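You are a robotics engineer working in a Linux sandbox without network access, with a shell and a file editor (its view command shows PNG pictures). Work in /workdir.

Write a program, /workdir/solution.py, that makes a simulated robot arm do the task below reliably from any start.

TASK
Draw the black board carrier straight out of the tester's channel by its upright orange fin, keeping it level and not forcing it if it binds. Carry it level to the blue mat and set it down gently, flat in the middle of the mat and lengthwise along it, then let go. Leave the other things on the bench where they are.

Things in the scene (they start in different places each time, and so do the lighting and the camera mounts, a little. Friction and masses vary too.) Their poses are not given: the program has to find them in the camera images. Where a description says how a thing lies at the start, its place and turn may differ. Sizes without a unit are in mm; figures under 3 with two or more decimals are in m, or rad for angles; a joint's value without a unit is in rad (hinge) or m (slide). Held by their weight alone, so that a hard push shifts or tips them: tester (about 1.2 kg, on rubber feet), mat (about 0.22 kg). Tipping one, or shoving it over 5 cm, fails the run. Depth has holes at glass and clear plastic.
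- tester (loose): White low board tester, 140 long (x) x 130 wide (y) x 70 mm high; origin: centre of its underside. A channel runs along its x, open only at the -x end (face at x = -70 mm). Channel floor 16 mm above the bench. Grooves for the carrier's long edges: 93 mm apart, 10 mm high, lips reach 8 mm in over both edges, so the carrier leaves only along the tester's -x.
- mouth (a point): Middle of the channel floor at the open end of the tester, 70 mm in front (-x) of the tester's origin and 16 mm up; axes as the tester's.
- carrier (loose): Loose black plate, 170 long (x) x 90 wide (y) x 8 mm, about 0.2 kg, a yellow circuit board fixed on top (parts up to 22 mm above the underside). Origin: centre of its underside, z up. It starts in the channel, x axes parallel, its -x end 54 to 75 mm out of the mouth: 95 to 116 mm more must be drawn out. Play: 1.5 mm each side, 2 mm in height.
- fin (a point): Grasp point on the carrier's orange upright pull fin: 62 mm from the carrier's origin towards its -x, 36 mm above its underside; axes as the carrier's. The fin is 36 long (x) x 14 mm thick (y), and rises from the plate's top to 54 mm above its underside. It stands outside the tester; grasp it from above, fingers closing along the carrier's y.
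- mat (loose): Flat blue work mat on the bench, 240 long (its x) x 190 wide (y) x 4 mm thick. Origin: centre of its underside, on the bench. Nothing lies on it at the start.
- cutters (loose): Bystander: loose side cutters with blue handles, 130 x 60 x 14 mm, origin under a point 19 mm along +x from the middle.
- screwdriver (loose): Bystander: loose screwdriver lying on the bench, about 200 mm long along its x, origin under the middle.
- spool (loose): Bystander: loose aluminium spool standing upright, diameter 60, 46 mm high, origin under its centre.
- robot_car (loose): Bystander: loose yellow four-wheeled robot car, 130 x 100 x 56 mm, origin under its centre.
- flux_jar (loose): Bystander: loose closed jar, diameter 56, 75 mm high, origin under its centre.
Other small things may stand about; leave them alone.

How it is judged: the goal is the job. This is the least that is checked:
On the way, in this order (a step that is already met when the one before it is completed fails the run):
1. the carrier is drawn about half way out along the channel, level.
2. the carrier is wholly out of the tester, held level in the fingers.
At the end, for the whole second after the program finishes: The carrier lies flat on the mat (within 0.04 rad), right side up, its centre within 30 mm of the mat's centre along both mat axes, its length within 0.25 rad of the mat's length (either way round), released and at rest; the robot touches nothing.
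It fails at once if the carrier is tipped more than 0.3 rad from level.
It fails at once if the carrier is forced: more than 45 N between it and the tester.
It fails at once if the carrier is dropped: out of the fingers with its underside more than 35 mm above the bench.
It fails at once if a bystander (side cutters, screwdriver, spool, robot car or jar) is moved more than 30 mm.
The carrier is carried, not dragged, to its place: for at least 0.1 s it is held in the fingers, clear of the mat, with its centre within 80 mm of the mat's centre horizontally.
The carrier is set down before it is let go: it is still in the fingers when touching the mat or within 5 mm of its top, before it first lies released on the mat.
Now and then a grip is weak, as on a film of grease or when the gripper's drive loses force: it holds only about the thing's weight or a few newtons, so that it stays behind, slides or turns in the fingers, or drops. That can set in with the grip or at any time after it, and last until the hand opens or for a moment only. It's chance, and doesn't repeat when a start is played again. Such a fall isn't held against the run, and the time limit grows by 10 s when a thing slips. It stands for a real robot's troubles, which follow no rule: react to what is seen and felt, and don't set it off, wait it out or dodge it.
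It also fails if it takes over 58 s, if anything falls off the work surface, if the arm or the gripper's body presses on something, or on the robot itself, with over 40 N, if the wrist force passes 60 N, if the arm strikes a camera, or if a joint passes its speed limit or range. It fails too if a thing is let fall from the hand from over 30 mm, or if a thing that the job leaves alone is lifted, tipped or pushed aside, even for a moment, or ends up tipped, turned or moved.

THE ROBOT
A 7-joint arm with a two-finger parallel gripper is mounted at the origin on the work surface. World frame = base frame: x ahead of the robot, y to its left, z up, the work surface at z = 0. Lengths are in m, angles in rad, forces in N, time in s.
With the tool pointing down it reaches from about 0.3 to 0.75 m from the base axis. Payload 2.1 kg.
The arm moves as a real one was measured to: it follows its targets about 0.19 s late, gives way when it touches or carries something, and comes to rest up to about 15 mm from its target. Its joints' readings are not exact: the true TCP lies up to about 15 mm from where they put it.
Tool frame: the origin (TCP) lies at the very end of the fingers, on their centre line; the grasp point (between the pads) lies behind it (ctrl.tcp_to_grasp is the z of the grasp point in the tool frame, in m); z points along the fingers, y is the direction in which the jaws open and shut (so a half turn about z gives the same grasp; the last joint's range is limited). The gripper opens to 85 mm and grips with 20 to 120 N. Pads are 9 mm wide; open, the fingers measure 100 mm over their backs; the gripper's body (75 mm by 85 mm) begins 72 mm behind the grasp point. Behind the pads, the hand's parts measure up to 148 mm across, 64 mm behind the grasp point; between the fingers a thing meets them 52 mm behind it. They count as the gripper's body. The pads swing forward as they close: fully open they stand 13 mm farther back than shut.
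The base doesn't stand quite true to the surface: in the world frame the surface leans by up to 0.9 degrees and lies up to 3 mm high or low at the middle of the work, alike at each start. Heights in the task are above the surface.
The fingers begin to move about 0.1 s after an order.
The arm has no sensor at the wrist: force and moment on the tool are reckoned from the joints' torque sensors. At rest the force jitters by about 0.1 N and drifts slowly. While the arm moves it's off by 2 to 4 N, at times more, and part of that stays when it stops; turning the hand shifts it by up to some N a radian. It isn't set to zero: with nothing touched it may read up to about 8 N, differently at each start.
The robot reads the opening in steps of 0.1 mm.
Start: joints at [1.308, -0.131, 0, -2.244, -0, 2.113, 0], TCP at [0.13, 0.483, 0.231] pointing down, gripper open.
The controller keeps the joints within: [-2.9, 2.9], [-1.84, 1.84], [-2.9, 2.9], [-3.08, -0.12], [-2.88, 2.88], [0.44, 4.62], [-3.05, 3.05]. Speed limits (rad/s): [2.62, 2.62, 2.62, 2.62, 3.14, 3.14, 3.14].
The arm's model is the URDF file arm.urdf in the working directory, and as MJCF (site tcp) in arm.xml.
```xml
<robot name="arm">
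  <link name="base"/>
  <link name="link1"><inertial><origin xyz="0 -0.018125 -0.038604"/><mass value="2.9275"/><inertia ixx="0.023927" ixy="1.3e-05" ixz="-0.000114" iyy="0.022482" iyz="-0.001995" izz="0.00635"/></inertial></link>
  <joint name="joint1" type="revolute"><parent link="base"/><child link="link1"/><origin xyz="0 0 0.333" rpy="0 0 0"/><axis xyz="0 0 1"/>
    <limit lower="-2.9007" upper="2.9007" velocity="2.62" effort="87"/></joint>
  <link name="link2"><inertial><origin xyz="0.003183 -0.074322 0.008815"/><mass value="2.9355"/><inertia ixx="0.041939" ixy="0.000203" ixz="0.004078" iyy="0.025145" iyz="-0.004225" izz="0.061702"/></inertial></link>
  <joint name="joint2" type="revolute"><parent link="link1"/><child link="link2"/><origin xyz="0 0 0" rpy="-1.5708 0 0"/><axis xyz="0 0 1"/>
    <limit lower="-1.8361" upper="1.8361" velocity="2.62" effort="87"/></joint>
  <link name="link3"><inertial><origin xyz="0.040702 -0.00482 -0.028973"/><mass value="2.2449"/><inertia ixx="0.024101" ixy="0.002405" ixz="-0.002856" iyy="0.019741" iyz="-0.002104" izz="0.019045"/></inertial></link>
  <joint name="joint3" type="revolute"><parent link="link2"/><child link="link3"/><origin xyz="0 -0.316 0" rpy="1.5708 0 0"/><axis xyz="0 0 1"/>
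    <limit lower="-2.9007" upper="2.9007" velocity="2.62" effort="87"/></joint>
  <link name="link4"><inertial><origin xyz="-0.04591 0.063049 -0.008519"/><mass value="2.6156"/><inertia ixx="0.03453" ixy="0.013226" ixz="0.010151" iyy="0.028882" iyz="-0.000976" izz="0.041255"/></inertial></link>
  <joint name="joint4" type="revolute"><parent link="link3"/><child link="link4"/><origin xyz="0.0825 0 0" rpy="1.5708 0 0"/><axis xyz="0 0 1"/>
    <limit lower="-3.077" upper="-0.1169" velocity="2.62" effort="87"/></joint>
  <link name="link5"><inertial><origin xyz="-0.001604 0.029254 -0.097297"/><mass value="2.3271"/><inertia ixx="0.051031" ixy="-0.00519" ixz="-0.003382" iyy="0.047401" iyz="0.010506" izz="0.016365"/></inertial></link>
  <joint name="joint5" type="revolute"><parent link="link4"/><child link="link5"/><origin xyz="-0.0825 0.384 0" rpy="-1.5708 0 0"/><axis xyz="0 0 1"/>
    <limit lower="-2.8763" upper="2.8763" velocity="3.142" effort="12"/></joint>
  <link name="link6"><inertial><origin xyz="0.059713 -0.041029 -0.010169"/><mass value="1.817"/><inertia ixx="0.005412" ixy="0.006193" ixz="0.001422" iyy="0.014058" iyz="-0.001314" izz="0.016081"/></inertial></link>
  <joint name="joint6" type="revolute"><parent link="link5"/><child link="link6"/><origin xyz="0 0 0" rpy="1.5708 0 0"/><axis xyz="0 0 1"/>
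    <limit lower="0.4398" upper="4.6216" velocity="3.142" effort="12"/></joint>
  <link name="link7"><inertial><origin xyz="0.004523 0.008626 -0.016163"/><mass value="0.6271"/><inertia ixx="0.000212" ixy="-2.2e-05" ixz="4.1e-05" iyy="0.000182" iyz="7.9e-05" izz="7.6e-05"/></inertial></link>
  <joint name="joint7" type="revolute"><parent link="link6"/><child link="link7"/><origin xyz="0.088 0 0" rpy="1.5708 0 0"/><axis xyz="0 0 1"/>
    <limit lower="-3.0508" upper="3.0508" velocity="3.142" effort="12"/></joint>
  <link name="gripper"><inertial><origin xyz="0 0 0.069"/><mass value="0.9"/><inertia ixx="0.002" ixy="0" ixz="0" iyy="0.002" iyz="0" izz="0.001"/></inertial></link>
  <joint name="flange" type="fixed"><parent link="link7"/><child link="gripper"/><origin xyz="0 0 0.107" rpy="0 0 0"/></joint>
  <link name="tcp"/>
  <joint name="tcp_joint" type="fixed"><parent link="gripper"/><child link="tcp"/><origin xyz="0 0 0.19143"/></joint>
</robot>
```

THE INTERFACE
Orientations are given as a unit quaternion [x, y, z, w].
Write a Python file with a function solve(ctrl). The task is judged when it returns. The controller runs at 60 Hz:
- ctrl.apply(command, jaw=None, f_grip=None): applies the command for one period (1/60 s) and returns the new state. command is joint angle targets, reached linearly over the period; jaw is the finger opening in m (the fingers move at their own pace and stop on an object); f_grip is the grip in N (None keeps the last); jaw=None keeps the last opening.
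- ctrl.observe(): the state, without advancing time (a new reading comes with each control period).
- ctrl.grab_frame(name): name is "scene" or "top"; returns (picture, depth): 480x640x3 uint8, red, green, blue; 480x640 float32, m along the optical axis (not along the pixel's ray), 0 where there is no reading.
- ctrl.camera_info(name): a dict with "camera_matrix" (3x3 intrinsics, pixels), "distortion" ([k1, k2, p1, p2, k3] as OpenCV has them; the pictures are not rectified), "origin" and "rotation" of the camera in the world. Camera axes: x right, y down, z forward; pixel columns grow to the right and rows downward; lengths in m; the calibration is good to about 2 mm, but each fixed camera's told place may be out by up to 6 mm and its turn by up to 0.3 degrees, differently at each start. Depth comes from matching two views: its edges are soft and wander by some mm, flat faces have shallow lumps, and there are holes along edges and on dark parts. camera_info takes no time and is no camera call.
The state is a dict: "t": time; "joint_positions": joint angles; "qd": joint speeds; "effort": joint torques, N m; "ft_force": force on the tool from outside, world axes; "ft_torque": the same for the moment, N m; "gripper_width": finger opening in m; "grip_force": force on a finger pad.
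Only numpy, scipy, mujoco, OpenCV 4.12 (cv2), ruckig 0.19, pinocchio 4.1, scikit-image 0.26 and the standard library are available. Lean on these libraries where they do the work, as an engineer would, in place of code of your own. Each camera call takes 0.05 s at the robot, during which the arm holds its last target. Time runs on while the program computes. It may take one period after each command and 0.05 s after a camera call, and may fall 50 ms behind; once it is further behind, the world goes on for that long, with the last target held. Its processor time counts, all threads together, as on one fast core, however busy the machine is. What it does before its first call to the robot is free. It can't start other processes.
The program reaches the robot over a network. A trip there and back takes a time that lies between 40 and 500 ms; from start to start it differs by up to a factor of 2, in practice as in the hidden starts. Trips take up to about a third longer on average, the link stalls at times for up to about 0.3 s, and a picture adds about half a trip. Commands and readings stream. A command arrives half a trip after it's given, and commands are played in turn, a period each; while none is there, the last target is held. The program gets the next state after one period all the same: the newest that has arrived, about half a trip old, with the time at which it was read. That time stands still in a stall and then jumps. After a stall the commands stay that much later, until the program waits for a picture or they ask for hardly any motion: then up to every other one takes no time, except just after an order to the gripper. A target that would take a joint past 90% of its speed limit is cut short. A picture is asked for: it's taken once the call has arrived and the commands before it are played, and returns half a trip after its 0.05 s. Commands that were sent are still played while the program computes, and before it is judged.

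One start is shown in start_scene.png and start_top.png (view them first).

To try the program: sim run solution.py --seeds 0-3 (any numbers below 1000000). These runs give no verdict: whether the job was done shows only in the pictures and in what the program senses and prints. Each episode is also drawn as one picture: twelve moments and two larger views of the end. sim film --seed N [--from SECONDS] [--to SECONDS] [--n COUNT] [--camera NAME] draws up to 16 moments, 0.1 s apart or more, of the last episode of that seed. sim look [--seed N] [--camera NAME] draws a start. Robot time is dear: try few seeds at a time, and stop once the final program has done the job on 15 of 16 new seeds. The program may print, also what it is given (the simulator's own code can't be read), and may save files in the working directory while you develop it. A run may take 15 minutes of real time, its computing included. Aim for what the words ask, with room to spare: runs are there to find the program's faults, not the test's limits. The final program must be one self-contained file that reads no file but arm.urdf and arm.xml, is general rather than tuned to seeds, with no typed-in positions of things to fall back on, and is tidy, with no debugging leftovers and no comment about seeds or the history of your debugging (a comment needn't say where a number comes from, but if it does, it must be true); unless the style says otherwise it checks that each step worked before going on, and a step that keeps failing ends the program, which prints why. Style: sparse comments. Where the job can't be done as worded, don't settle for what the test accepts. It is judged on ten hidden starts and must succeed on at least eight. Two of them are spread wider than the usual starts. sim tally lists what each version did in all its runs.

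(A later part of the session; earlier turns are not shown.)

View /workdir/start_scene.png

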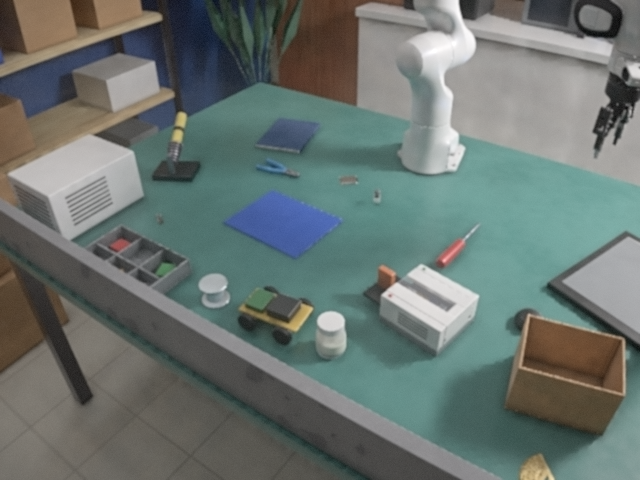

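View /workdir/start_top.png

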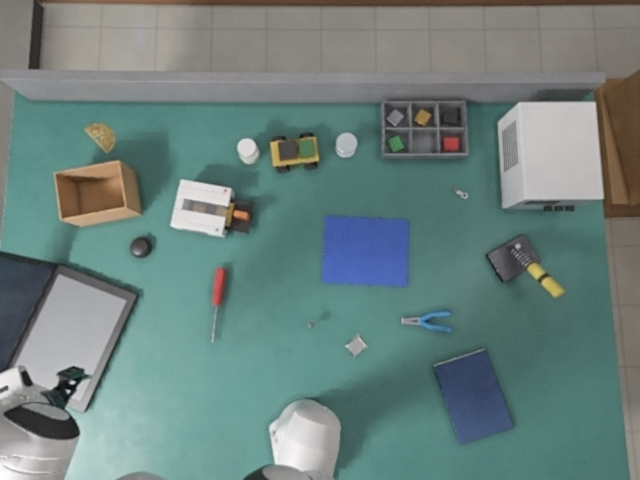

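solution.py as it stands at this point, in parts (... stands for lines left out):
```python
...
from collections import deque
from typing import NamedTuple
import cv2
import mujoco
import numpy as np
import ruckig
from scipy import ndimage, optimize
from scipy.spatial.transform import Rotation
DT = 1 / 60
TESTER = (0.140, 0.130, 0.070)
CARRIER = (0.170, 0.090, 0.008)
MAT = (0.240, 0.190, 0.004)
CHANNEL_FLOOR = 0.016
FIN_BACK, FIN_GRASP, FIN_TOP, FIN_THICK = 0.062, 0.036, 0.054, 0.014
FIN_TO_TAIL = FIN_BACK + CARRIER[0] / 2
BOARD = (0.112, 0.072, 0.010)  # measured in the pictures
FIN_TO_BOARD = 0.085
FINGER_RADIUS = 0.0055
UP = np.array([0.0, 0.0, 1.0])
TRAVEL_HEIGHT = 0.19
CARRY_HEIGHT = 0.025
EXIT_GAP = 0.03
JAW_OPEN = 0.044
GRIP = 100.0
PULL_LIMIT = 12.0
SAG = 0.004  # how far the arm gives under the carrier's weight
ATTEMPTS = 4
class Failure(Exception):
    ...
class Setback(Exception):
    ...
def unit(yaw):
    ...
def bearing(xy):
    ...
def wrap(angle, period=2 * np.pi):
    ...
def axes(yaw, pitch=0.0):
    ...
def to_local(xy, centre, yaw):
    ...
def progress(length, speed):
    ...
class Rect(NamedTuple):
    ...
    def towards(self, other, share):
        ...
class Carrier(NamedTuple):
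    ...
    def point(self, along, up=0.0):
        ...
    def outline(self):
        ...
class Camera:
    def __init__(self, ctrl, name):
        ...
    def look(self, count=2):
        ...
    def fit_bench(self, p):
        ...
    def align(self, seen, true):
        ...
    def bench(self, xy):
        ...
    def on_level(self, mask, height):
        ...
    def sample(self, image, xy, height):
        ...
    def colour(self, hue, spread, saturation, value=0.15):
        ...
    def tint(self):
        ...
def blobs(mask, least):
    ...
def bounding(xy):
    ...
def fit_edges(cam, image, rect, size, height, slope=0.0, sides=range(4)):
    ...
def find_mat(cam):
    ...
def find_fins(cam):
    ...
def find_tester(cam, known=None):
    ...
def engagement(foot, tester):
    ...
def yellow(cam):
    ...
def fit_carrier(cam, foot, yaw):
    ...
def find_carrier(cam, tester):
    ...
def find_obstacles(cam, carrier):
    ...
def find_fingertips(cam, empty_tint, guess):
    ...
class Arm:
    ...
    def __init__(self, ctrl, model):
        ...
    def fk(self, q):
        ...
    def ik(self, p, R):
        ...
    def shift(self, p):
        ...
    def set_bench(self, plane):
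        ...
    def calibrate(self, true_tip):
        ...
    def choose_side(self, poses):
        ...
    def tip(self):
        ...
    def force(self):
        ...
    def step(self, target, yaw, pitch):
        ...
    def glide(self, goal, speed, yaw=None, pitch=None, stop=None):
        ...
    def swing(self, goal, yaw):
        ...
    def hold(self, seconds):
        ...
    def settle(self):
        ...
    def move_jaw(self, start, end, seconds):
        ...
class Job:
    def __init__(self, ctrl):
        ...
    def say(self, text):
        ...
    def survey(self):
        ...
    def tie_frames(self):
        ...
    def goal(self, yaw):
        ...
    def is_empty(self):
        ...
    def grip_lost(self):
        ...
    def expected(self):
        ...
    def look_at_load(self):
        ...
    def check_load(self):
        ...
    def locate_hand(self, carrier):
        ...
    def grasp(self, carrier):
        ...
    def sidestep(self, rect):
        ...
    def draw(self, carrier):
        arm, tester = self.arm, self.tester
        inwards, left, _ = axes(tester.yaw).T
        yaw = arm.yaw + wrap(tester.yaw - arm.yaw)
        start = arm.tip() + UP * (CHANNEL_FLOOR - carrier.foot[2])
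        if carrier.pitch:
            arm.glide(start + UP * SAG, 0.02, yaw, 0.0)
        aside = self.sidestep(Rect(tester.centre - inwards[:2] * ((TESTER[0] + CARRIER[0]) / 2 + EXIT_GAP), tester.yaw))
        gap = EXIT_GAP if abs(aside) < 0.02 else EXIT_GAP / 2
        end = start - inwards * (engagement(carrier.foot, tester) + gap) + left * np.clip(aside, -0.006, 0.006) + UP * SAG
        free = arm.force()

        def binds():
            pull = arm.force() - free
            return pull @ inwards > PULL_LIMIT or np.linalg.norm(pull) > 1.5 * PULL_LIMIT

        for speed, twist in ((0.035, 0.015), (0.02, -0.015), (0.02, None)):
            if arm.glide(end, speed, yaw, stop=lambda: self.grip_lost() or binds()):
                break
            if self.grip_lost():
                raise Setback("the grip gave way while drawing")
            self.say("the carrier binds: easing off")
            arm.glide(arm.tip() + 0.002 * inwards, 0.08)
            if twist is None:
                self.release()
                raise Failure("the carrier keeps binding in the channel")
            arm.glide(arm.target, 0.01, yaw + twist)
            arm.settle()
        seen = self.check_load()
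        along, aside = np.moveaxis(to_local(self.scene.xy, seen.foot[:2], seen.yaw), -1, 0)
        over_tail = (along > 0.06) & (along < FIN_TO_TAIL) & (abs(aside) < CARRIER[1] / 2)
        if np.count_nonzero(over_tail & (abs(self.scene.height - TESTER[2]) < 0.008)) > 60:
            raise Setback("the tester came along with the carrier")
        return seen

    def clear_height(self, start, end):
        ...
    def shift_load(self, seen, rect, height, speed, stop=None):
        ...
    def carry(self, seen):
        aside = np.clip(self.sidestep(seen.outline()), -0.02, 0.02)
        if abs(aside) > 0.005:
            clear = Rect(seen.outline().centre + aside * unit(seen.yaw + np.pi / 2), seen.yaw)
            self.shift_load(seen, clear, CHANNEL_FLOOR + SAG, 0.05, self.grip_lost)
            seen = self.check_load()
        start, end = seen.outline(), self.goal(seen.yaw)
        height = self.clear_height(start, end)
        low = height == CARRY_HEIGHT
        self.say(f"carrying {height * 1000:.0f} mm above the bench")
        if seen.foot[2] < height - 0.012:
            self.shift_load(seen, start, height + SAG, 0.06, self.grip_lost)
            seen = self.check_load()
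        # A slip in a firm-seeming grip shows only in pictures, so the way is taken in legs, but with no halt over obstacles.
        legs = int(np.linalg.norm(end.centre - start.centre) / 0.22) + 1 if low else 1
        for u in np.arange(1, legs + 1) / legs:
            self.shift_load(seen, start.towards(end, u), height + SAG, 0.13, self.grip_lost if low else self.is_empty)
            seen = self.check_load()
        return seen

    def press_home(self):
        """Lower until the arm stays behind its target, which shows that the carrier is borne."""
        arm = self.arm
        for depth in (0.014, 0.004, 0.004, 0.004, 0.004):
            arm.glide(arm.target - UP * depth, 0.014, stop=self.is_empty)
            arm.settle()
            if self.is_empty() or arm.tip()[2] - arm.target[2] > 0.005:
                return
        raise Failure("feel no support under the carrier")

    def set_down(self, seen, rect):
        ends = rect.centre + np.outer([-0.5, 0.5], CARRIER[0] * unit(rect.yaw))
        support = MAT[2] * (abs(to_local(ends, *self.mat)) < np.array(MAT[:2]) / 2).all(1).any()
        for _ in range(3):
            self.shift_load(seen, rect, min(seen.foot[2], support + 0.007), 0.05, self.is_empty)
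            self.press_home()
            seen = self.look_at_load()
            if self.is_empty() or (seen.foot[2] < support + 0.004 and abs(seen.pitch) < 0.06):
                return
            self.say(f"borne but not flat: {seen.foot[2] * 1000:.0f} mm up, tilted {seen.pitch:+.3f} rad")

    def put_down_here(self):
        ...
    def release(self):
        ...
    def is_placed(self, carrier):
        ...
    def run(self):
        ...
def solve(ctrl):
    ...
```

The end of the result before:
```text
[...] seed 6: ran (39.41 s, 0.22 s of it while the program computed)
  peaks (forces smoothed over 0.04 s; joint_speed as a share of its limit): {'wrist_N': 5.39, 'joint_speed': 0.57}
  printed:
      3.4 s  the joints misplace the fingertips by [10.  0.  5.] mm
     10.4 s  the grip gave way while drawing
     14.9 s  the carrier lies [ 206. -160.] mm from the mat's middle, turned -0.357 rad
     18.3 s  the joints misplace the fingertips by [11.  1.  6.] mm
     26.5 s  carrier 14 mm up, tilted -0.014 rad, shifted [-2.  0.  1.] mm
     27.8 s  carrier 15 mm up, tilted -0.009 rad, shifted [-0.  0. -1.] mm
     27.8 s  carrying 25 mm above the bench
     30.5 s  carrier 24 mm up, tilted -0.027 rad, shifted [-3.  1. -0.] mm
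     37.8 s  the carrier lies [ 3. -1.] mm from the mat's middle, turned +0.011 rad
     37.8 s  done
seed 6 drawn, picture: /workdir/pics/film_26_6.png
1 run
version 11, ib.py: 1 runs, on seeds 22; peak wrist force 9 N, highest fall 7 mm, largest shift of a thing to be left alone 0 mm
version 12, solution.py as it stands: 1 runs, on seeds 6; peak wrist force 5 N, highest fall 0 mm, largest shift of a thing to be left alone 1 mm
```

```bash
cd /workdir; sim film --seed 6 --from 9.5 --to 28.5 --n 12 --camera scene; cat solution.py rec.py > exp.py; sim run exp.py --seeds 6;  sim tally | tail -2
```

```text
picture: /workdir/pics/part_0_6.png
seed 6: ran (25.74 s, 0.38 s of it while the program computed)
  peaks (forces smoothed over 0.04 s; joint_speed as a share of its limit): {'wrist_N': 5.21, 'joint_speed': 0.57}
  printed:
      3.5 s  the joints misplace the fingertips by [10.  0.  6.] mm
     12.5 s  carrier 15 mm up, tilted -0.026 rad, shifted [ 2. -1.  2.] mm
     13.7 s  carrier 14 mm up, tilted -0.015 rad, shifted [ 0. -0.  0.] mm
     13.7 s  carrying 25 mm above the bench
     16.4 s  carrier 26 mm up, tilted -0.014 rad, shifted [-4.  3. -3.] mm
     23.9 s  the carrier lies [ 3. -2.] mm from the mat's middle, turned -0.000 rad
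     23.9 s  done
    ID 37152 []
seed 6 drawn, picture: /workdir/pics/film_27_6.png
1 run
version 12, solution.py as it stands: 1 runs, on seeds 6; peak wrist force 5 N, highest fall 0 mm, largest shift of a thing to be left alone 1 mm
version 13, exp.py: 1 runs, on seeds 6; peak wrist force 5 N, highest fall 0 mm, largest shift of a thing to be left alone 0 mm
```

View /workdir/pics/part_0_6.png

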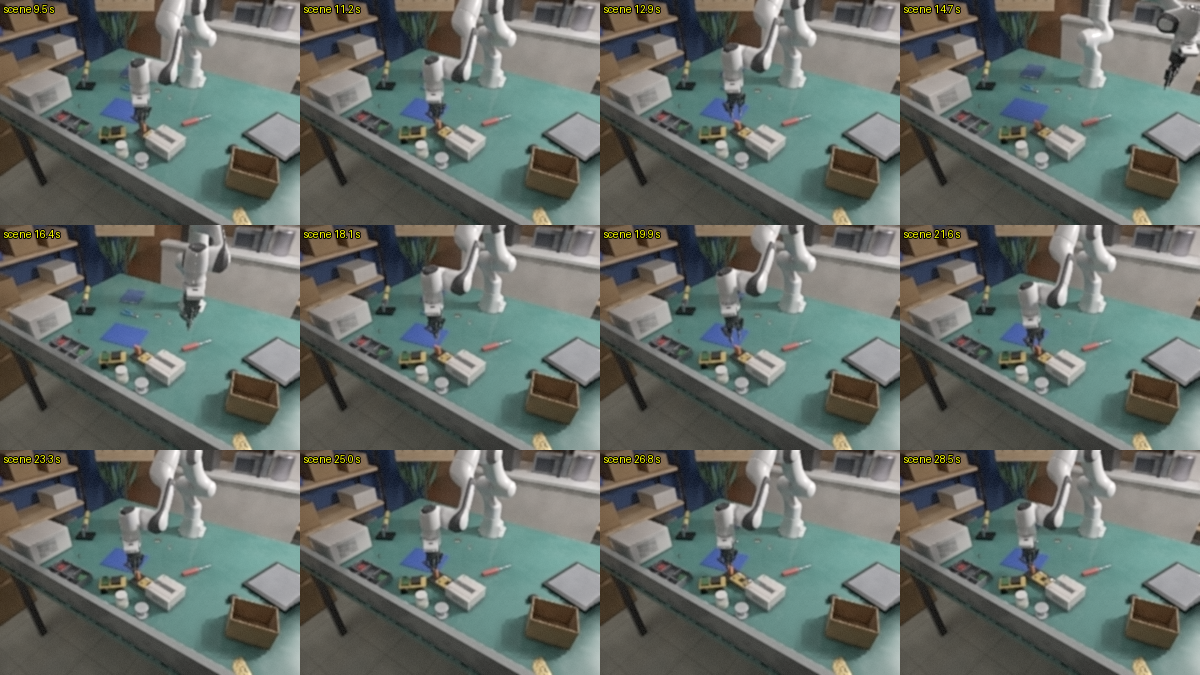

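```bash
cd /workdir; python3 - <<'E'
s=open('solution.py').read()
a=s.index("        start = arm.tip() + UP * (CHANNEL_FLOOR");b=s.index("        free = arm.force()\n\n        def binds")
s=s[:a]+'''        drawn_out = Rect(tester.centre - inwards[:2] * ((TESTER[0] + CARRIER[0]) / 2 + EXIT_GAP), tester.yaw)
        aside = self.sidestep(drawn_out)
        gap = EXIT_GAP if abs(aside) < 0.02 else EXIT_GAP / 2
        level = arm.tip() + UP * (CHANNEL_FLOOR - carrier.foot[2] + SAG) + left * np.clip(aside, -0.006, 0.006)
        end = level - inwards * (engagement(carrier.foot, tester) + gap)
        if carrier.pitch:
            arm.glide(level, 0.02, yaw, 0.0)
'''+s[b:]
s=s.replace("press_home","lower_to_contact").replace("# A slip in a firm-seeming grip shows only in pictures, so the way is taken in legs, but with no halt over obstacles.","# Some slips show only in pictures, so halt for a look on the way, but never over an obstacle.")
open('solution.py','w').write(s)
E
sim run solution.py --seeds 100-107 | grep -v -e drawn -e printed
```

```text
seed 100: ran (25.42 s, 0.15 s of it while the program computed)
  peaks (forces smoothed over 0.04 s; joint_speed as a share of its limit): {'wrist_N': 11.03, 'joint_speed': 0.55}
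      3.2 s  the joints misplace the fingertips by [9. 9. 4.] mm
     12.3 s  carrier 18 mm up, tilted -0.007 rad, shifted [-4. -2.  0.] mm
     12.3 s  carrying 25 mm above the bench
     14.4 s  carrier 28 mm up, tilted -0.036 rad, shifted [-2.  0.  0.] mm
     16.5 s  carrier 28 mm up, tilted +0.001 rad, shifted [-2.  1. -0.] mm
     23.8 s  the carrier lies [6. 5.] mm from the mat's middle, turned +0.016 rad
     23.8 s  done
seed 101: ran (28.8 s, 0.17 s of it while the program computed)
  peaks (forces smoothed over 0.04 s; joint_speed as a share of its limit): {'wrist_N': 6.45, 'joint_speed': 0.57}
      3.5 s  the joints misplace the fingertips by [ 8. -3.  5.] mm
     12.1 s  carrier 20 mm up, tilted -0.010 rad, shifted [ 3. -1.  1.] mm
     12.1 s  carrying 25 mm above the bench
     14.3 s  carrier 27 mm up, tilted +0.004 rad, shifted [-1.  1. -0.] mm
     16.5 s  carrier 29 mm up, tilted +0.012 rad, shifted [-4.  5. -2.] mm
     19.7 s  borne but not flat: 9 mm up, tilted +0.017 rad
     27.2 s  the carrier lies [-0.  6.] mm from the mat's middle, turned -0.003 rad
     27.2 s  done
seed 102: ran (26.02 s, 0.23 s of it while the program computed)
  peaks (forces smoothed over 0.04 s; joint_speed as a share of its limit): {'wrist_N': 5.06, 'joint_speed': 0.6}
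      3.4 s  the joints misplace the fingertips by [ 0. -8. -3.] mm
     12.0 s  carrier 15 mm up, tilted -0.018 rad, shifted [-4. -5.  2.] mm
     12.0 s  carrying 25 mm above the bench
     14.5 s  carrier 29 mm up, tilted +0.010 rad, shifted [-2.  4. -1.] mm
     17.0 s  carrier 25 mm up, tilted +0.007 rad, shifted [-2.  1.  3.] mm
     24.4 s  the carrier lies [5. 5.] mm from the mat's middle, turned -0.001 rad
     24.4 s  done
seed 103: ran (26.58 s, 0.16 s of it while the program computed)
  peaks (forces smoothed over 0.04 s; joint_speed as a share of its limit): {'wrist_N': 4.24, 'joint_speed': 0.61}
      3.3 s  the joints misplace the fingertips by [  3. -13.   7.] mm
     12.2 s  carrier 16 mm up, tilted -0.006 rad, shifted [-4. -4.  1.] mm
     12.2 s  carrying 25 mm above the bench
     14.8 s  carrier 28 mm up, tilted +0.003 rad, shifted [-2.  2. -0.] mm
     17.4 s  carrier 27 mm up, tilted +0.004 rad, shifted [-3.  3.  1.] mm
     24.9 s  the carrier lies [7. 4.] mm from the mat's middle, turned -0.004 rad
     24.9 s  done
seed 104: ran (27.37 s, 0.24 s of it while the program computed)
  peaks (forces smoothed over 0.04 s; joint_speed as a share of its limit): {'wrist_N': 5.7, 'joint_speed': 0.55}
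      3.6 s  the joints misplace the fingertips by [14. -4.  7.] mm
     12.3 s  carrier 13 mm up, tilted -0.037 rad, shifted [ 3. -1.  3.] mm
     12.3 s  carrying 25 mm above the bench
     13.7 s  carrier 22 mm up, tilted -0.024 rad, shifted [0. 0. 0.] mm
     15.8 s  carrier 23 mm up, tilted +0.006 rad, shifted [-3.  1. -2.] mm
     18.0 s  carrier 28 mm up, tilted +0.001 rad, shifted [-2.  3. -1.] mm
     25.7 s  the carrier lies [8. 3.] mm from the mat's middle, turned +0.010 rad
     25.7 s  done
seed 105: ran (26.38 s, 0.26 s of it while the program computed)
  peaks (forces smoothed over 0.04 s; joint_speed as a share of its limit): {'wrist_N': 4.45, 'joint_speed': 0.57}
      3.3 s  the joints misplace the fingertips by [-4. -9. -5.] mm
     12.2 s  carrier 15 mm up, tilted -0.001 rad, shifted [-2. -4.  1.] mm
     12.2 s  carrying 25 mm above the bench
     14.7 s  carrier 27 mm up, tilted -0.035 rad, shifted [-4. -1.  0.] mm
     17.3 s  carrier 26 mm up, tilted -0.018 rad, shifted [-4.  1.  1.] mm
     24.6 s  the carrier lies [8. 4.] mm from the mat's middle, turned +0.032 rad
     24.6 s  done
seed 106: ran (38.73 s, 0.16 s of it while the program computed)
  peaks (forces smoothed over 0.04 s; joint_speed as a share of its limit): {'wrist_N': 5.85, 'joint_speed': 0.56}
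      3.4 s  the joints misplace the fingertips by [5. 3. 2.] mm
      8.5 s  the grip gave way while drawing
     12.7 s  the carrier lies [410. 139.] mm from the mat's middle, turned +0.115 rad
     15.8 s  the joints misplace the fingertips by [7. 3. 2.] mm
     24.6 s  carrier 16 mm up, tilted -0.017 rad, shifted [-3. -3.  2.] mm
     24.6 s  carrying 25 mm above the bench
     27.0 s  carrier 29 mm up, tilted -0.009 rad, shifted [-2.  1. -1.] mm
     29.6 s  carrier 29 mm up, tilted +0.014 rad, shifted [-4.  2. -2.] mm
     37.1 s  the carrier lies [3. 6.] mm from the mat's middle, turned +0.007 rad
     37.1 s  done
seed 107: ran (23.37 s, 0.19 s of it while the program computed)
  peaks (forces smoothed over 0.04 s; joint_speed as a share of its limit): {'wrist_N': 3.99, 'joint_speed': 0.56}
      3.4 s  the joints misplace the fingertips by [3. 2. 5.] mm
     12.0 s  carrier 15 mm up, tilted -0.019 rad, shifted [-2. -5.  2.] mm
     12.0 s  carrying 25 mm above the bench
     14.4 s  carrier 26 mm up, tilted +0.007 rad, shifted [-2.  2. -3.] mm
     21.7 s  the carrier lies [ 3. -1.] mm from the mat's middle, turned +0.006 rad
     21.7 s  done
8 run
```

```bash
cd /workdir; sim run solution.py --seeds 108-115 | grep -v -e printed -e carrying; sim tally | tail -1; ls -t pics | head -18
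```

```text
seed 108: ran (24.06 s, 0.16 s of it while the program computed)
  peaks (forces smoothed over 0.04 s; joint_speed as a share of its limit): {'wrist_N': 7.68, 'joint_speed': 0.55}
      3.4 s  the joints misplace the fingertips by [ 7.  1. -3.] mm
     12.2 s  carrier 16 mm up, tilted -0.016 rad, shifted [ 0. -2.  0.] mm
     14.9 s  carrier 29 mm up, tilted +0.010 rad, shifted [-5.  4. -2.] mm
     22.4 s  the carrier lies [4. 4.] mm from the mat's middle, turned -0.002 rad
     22.4 s  done
seed 109: ran (71.49 s, 0.33 s of it while the program computed)
  peaks (forces smoothed over 0.04 s; joint_speed as a share of its limit): {'wrist_N': 6.54, 'joint_speed': 0.56}
      3.4 s  the joints misplace the fingertips by [10. 10.  8.] mm
      7.4 s  no firm grip on the fin
     11.5 s  the carrier lies [361. -74.] mm from the mat's middle, turned -0.203 rad
     14.6 s  the joints misplace the fingertips by [10. 10.  9.] mm
     22.8 s  carrier 14 mm up, tilted -0.024 rad, shifted [20. -3.  3.] mm
     22.8 s  the carrier has slipped in the fingers
     30.4 s  the carrier lies [252. -48.] mm from the mat's middle, turned -0.202 rad
     33.8 s  the joints misplace the fingertips by [11.  7.  7.] mm
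     37.8 s  no firm grip on the fin
     45.0 s  the carrier lies [252. -51.] mm from the mat's middle, turned -0.220 rad
     48.4 s  the joints misplace the fingertips by [11.  8.  9.] mm
     55.8 s  carrier 10 mm up, tilted +0.012 rad, shifted [ 4. -2.  5.] mm
     57.0 s  carrier 14 mm up, tilted +0.018 rad, shifted [-0.  1. -1.] mm
     58.9 s  carrier 54 mm up, tilted +0.006 rad, shifted [ 1. -0.  2.] mm
     61.8 s  carrier 62 mm up, tilted +0.011 rad, shifted [-4.  1. -1.] mm
     69.8 s  the carrier lies [5. 5.] mm from the mat's middle, turned +0.020 rad
     69.8 s  done
seed 110: ran (24.91 s, 0.11 s of it while the program computed)
  peaks (forces smoothed over 0.04 s; joint_speed as a share of its limit): {'wrist_N': 4.01, 'joint_speed': 0.54}
      3.2 s  the joints misplace the fingertips by [17. -2.  5.] mm
     11.8 s  carrier 15 mm up, tilted -0.016 rad, shifted [-2. -5.  2.] mm
     13.9 s  carrier 24 mm up, tilted -0.020 rad, shifted [-2.  2. -1.] mm
     16.0 s  carrier 29 mm up, tilted +0.000 rad, shifted [-2.  1. -1.] mm
     23.4 s  the carrier lies [6. 5.] mm from the mat's middle, turned +0.007 rad
     23.4 s  done
seed 111: ran (23.87 s, 0.16 s of it while the program computed)
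  peaks (forces smoothed over 0.04 s; joint_speed as a share of its limit): {'wrist_N': 5.47, 'joint_speed': 0.55}
      3.4 s  the joints misplace the fingertips by [6. 4. 2.] mm
     12.3 s  carrier 13 mm up, tilted -0.041 rad, shifted [-2. -6.  3.] mm
     14.8 s  carrier 27 mm up, tilted -0.013 rad, shifted [-2.  2. -1.] mm
     22.2 s  the carrier lies [9. 3.] mm from the mat's middle, turned +0.040 rad
     22.2 s  done
seed 112: ran (24.07 s, 0.15 s of it while the program computed)
  peaks (forces smoothed over 0.04 s; joint_speed as a share of its limit): {'wrist_N': 5.15, 'joint_speed': 0.58}
      3.4 s  the joints misplace the fingertips by [ 6. -8.  2.] mm
     11.9 s  carrier 16 mm up, tilted -0.010 rad, shifted [ 1. -1.  1.] mm
     14.9 s  carrier 25 mm up, tilted -0.031 rad, shifted [-4. -0.  2.] mm
     22.4 s  the carrier lies [8. 4.] mm from the mat's middle, turned +0.022 rad
     22.4 s  done
seed 113: ran (26.38 s, 0.17 s of it while the program computed)
  peaks (forces smoothed over 0.04 s; joint_speed as a share of its limit): {'wrist_N': 5.02, 'joint_speed': 0.55}
      3.4 s  the joints misplace the fingertips by [-0. -5.  5.] mm
     11.9 s  carrier 16 mm up, tilted -0.011 rad, shifted [-1. -4.  1.] mm
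     14.6 s  carrier 26 mm up, tilted -0.015 rad, shifted [-3.  1. -2.] mm
     17.4 s  carrier 22 mm up, tilted -0.048 rad, shifted [-2.  0.  2.] mm
     24.8 s  the carrier lies [4. 0.] mm from the mat's middle, turned +0.027 rad
     24.8 s  done
seed 114: ran (26.02 s, 0.21 s of it while the program computed)
  peaks (forces smoothed over 0.04 s; joint_speed as a share of its limit): {'wrist_N': 3.89, 'joint_speed': 0.55}
      3.3 s  the joints misplace the fingertips by [8. 8. 3.] mm
     12.1 s  carrier 14 mm up, tilted -0.007 rad, shifted [-4. -7.  3.] mm
     14.6 s  carrier 26 mm up, tilted -0.001 rad, shifted [-2.  3. -3.] mm
     17.1 s  carrier 22 mm up, tilted -0.022 rad, shifted [-1.  0.  1.] mm
     24.4 s  the carrier lies [ 3. -0.] mm from the mat's middle, turned +0.007 rad
     24.4 s  done
seed 115: ran (25.33 s, 0.17 s of it while the program computed)
  peaks (forces smoothed over 0.04 s; joint_speed as a share of its limit): {'wrist_N': 4.22, 'joint_speed': 0.58}
      3.5 s  the joints misplace the fingertips by [ 5. -6.  1.] mm
     11.9 s  carrier 17 mm up, tilted -0.015 rad, shifted [-0. -5.  1.] mm
     14.1 s  carrier 24 mm up, tilted -0.012 rad, shifted [-1.  1. -1.] mm
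     16.3 s  carrier 22 mm up, tilted -0.018 rad, shifted [1. 0. 1.] mm
     23.7 s  the carrier lies [ 4. -1.] mm from the mat's middle, turned +0.010 rad
     23.7 s  done
seed 108 drawn, picture: /workdir/pics/film_43_108.png
seed 109 drawn, picture: /workdir/pics/film_43_109.png
seed 110 drawn, picture: /workdir/pics/film_43_110.png
seed 111 drawn, picture: /workdir/pics/film_43_111.png
seed 112 drawn, picture: /workdir/pics/film_43_112.png
seed 113 drawn, picture: /workdir/pics/film_43_113.png
seed 114 drawn, picture: /workdir/pics/film_43_114.png
seed 115 drawn, picture: /workdir/pics/film_43_115.png
8 run
version 14, solution.py as it stands: 16 runs, on seeds 100-115; peak wrist force 11 N, highest fall 0 mm, largest shift of a thing to be left alone 12 mm
film_43_115.png
film_43_114.png
film_43_113.png
film_43_112.png
film_43_111.png
film_43_110.png
film_43_109.png
film_43_108.png
film_35_107.png
film_35_106.png
film_35_105.png
film_35_104.png
film_35_103.png
film_35_102.png
film_35_101.png
film_35_100.png
film_27_6.png
part_0_6.png
```

View /workdir/pics/film_43_109.png

View /workdir/pics/film_35_100.png

```bash
cd /workdir; cat solution.py rec.py > exp.py; sim run exp.py --seeds 109; sim tally | tail -1; sim run exp.py --seeds 100; sim tally | tail -1
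```

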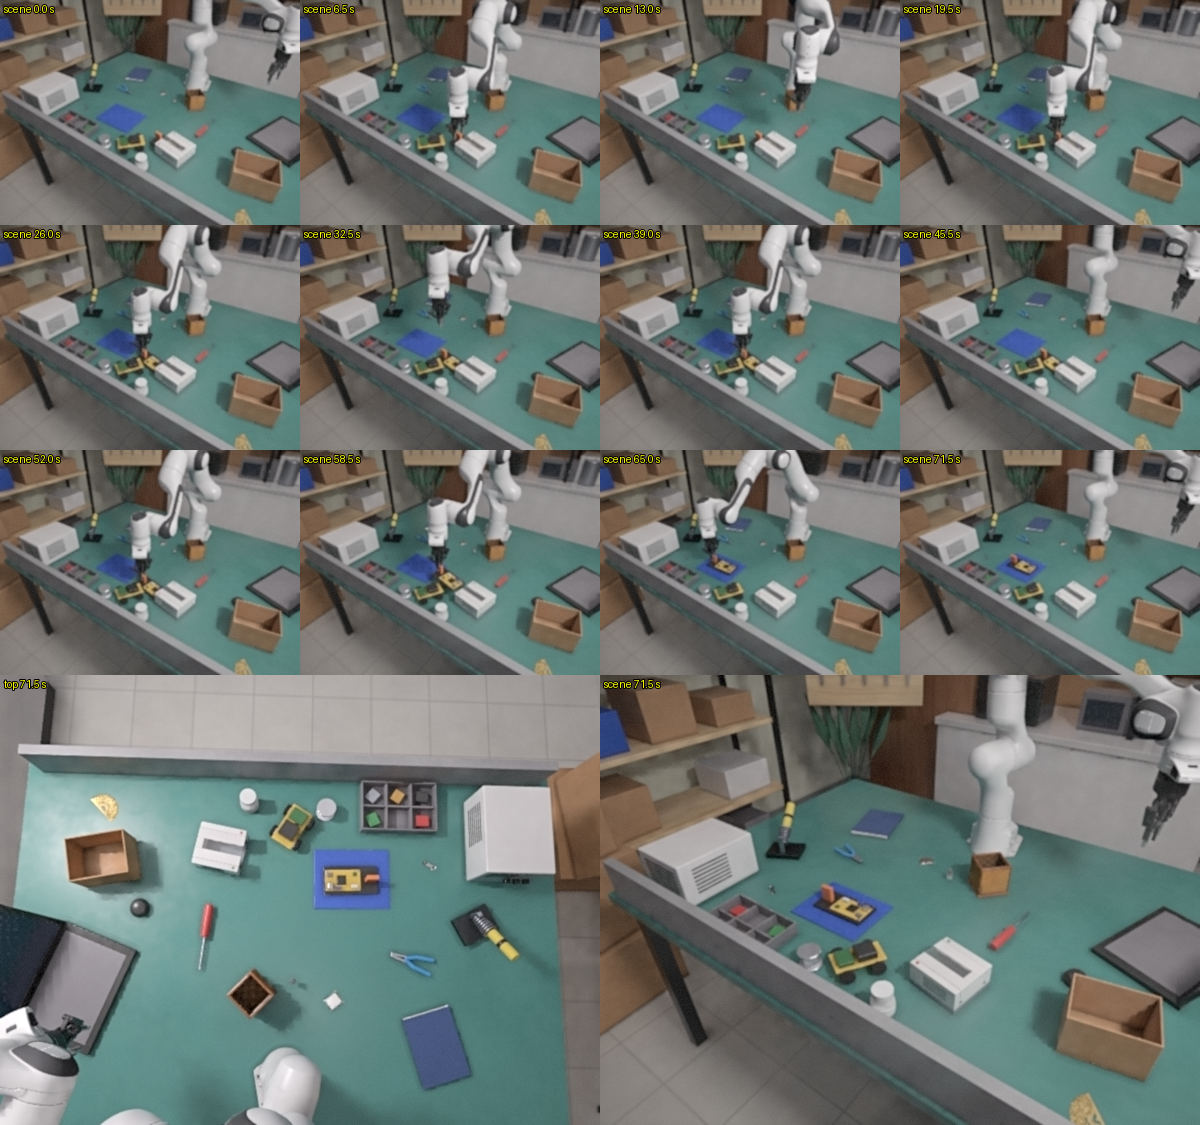

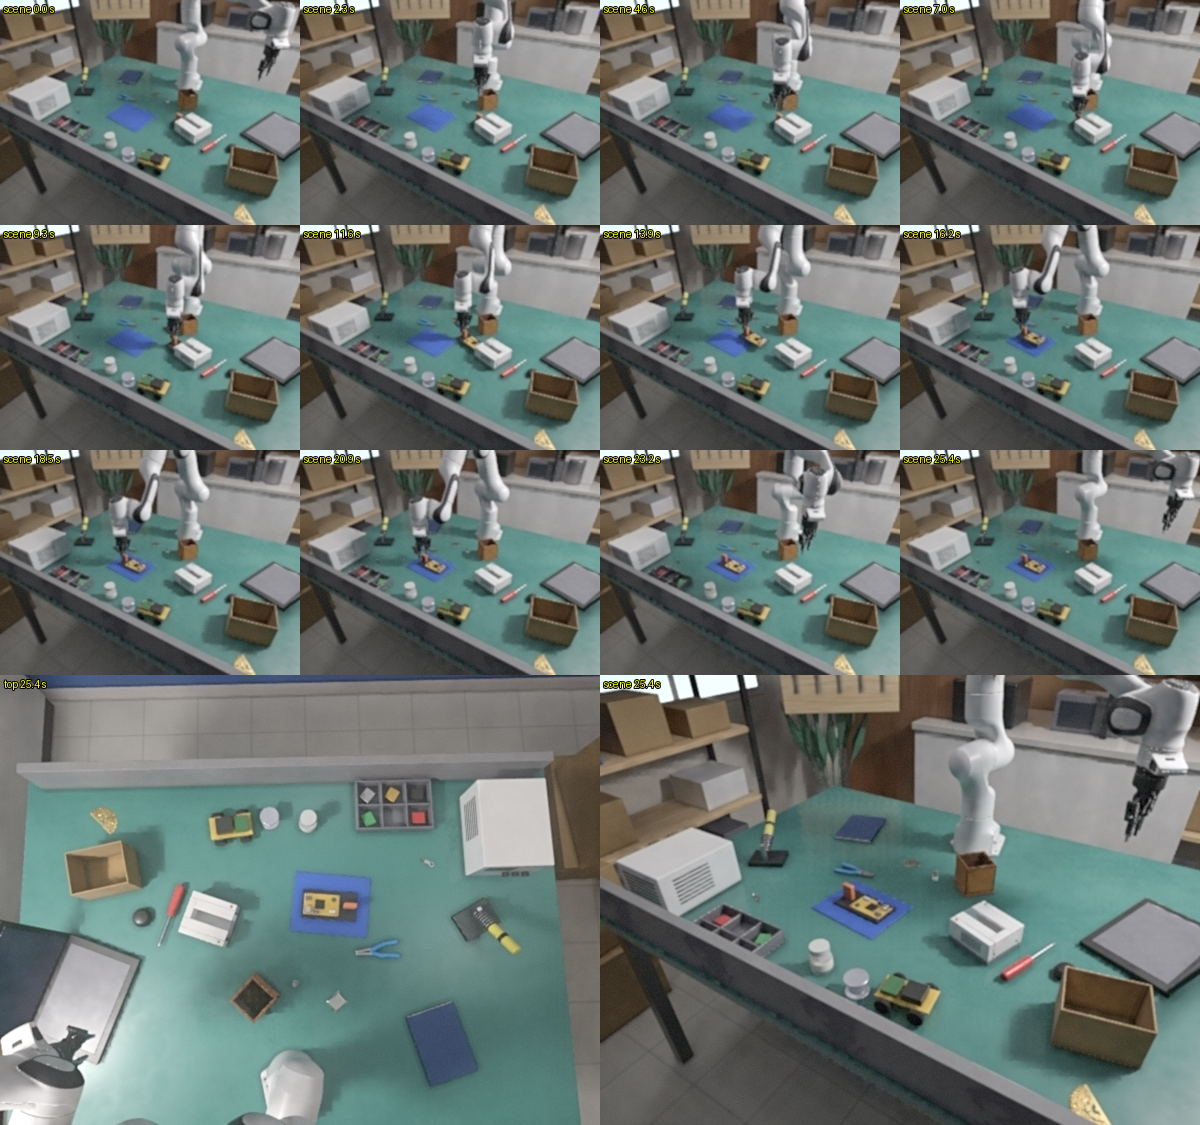

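```text
seed 109: ran (46.03 s, 0.53 s of it while the program computed)
  peaks (forces smoothed over 0.04 s; joint_speed as a share of its limit): {'wrist_N': 5.95, 'joint_speed': 0.55}
  printed:
      3.4 s  the joints misplace the fingertips by [9. 9. 8.] mm
     11.9 s  carrier 15 mm up, tilted -0.016 rad, shifted [20. -3.  2.] mm
     11.9 s  the carrier has slipped in the fingers
     19.4 s  the carrier lies [251. -48.] mm from the mat's middle, turned -0.206 rad
     22.8 s  the joints misplace the fingertips by [11.  7.  9.] mm
     30.1 s  carrier 11 mm up, tilted -0.030 rad, shifted [ 4. -1.  4.] mm
     31.3 s  carrier 13 mm up, tilted -0.028 rad, shifted [-0.  0. -0.] mm
     31.3 s  carrying 56 mm above the bench
     33.2 s  carrier 52 mm up, tilted -0.026 rad, shifted [ 1. -1.  2.] mm
     36.2 s  carrier 60 mm up, tilted +0.008 rad, shifted [-3.  2. -2.] mm
     44.1 s  the carrier lies [10.  3.] mm from the mat's middle, turned +0.015 rad
     44.1 s  done
    ID 34954 [(26.36, 97)]
seed 109 drawn, picture: /workdir/pics/film_44_109.png
1 run
version 15, exp.py: 1 runs, on seeds 109; peak wrist force 6 N, highest fall 0 mm, largest shift of a thing to be left alone 10 mm
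seed 100: ran (25.59 s, 0.35 s of it while the program computed)
  peaks (forces smoothed over 0.04 s; joint_speed as a share of its limit): {'wrist_N': 11.67, 'joint_speed': 0.55}
  printed:
      3.3 s  the joints misplace the fingertips by [10.  8.  4.] mm
     12.4 s  carrier 17 mm up, tilted -0.017 rad, shifted [-3. -1.  0.] mm
     12.4 s  carrying 25 mm above the bench
     14.6 s  carrier 28 mm up, tilted -0.034 rad, shifted [-2.  1. -0.] mm
     16.6 s  carrier 26 mm up, tilted -0.024 rad, shifted [-1. -2.  2.] mm
     23.9 s  the carrier lies [5. 4.] mm from the mat's middle, turned +0.036 rad
     23.9 s  done
    ID 36153 []
seed 100 drawn, picture: /workdir/pics/film_45_100.png
1 run
version 15, exp.py: 2 runs, on seeds 100,109; peak wrist force 12 N, highest fall 0 mm, largest shift of a thing to be left alone 10 mm
```

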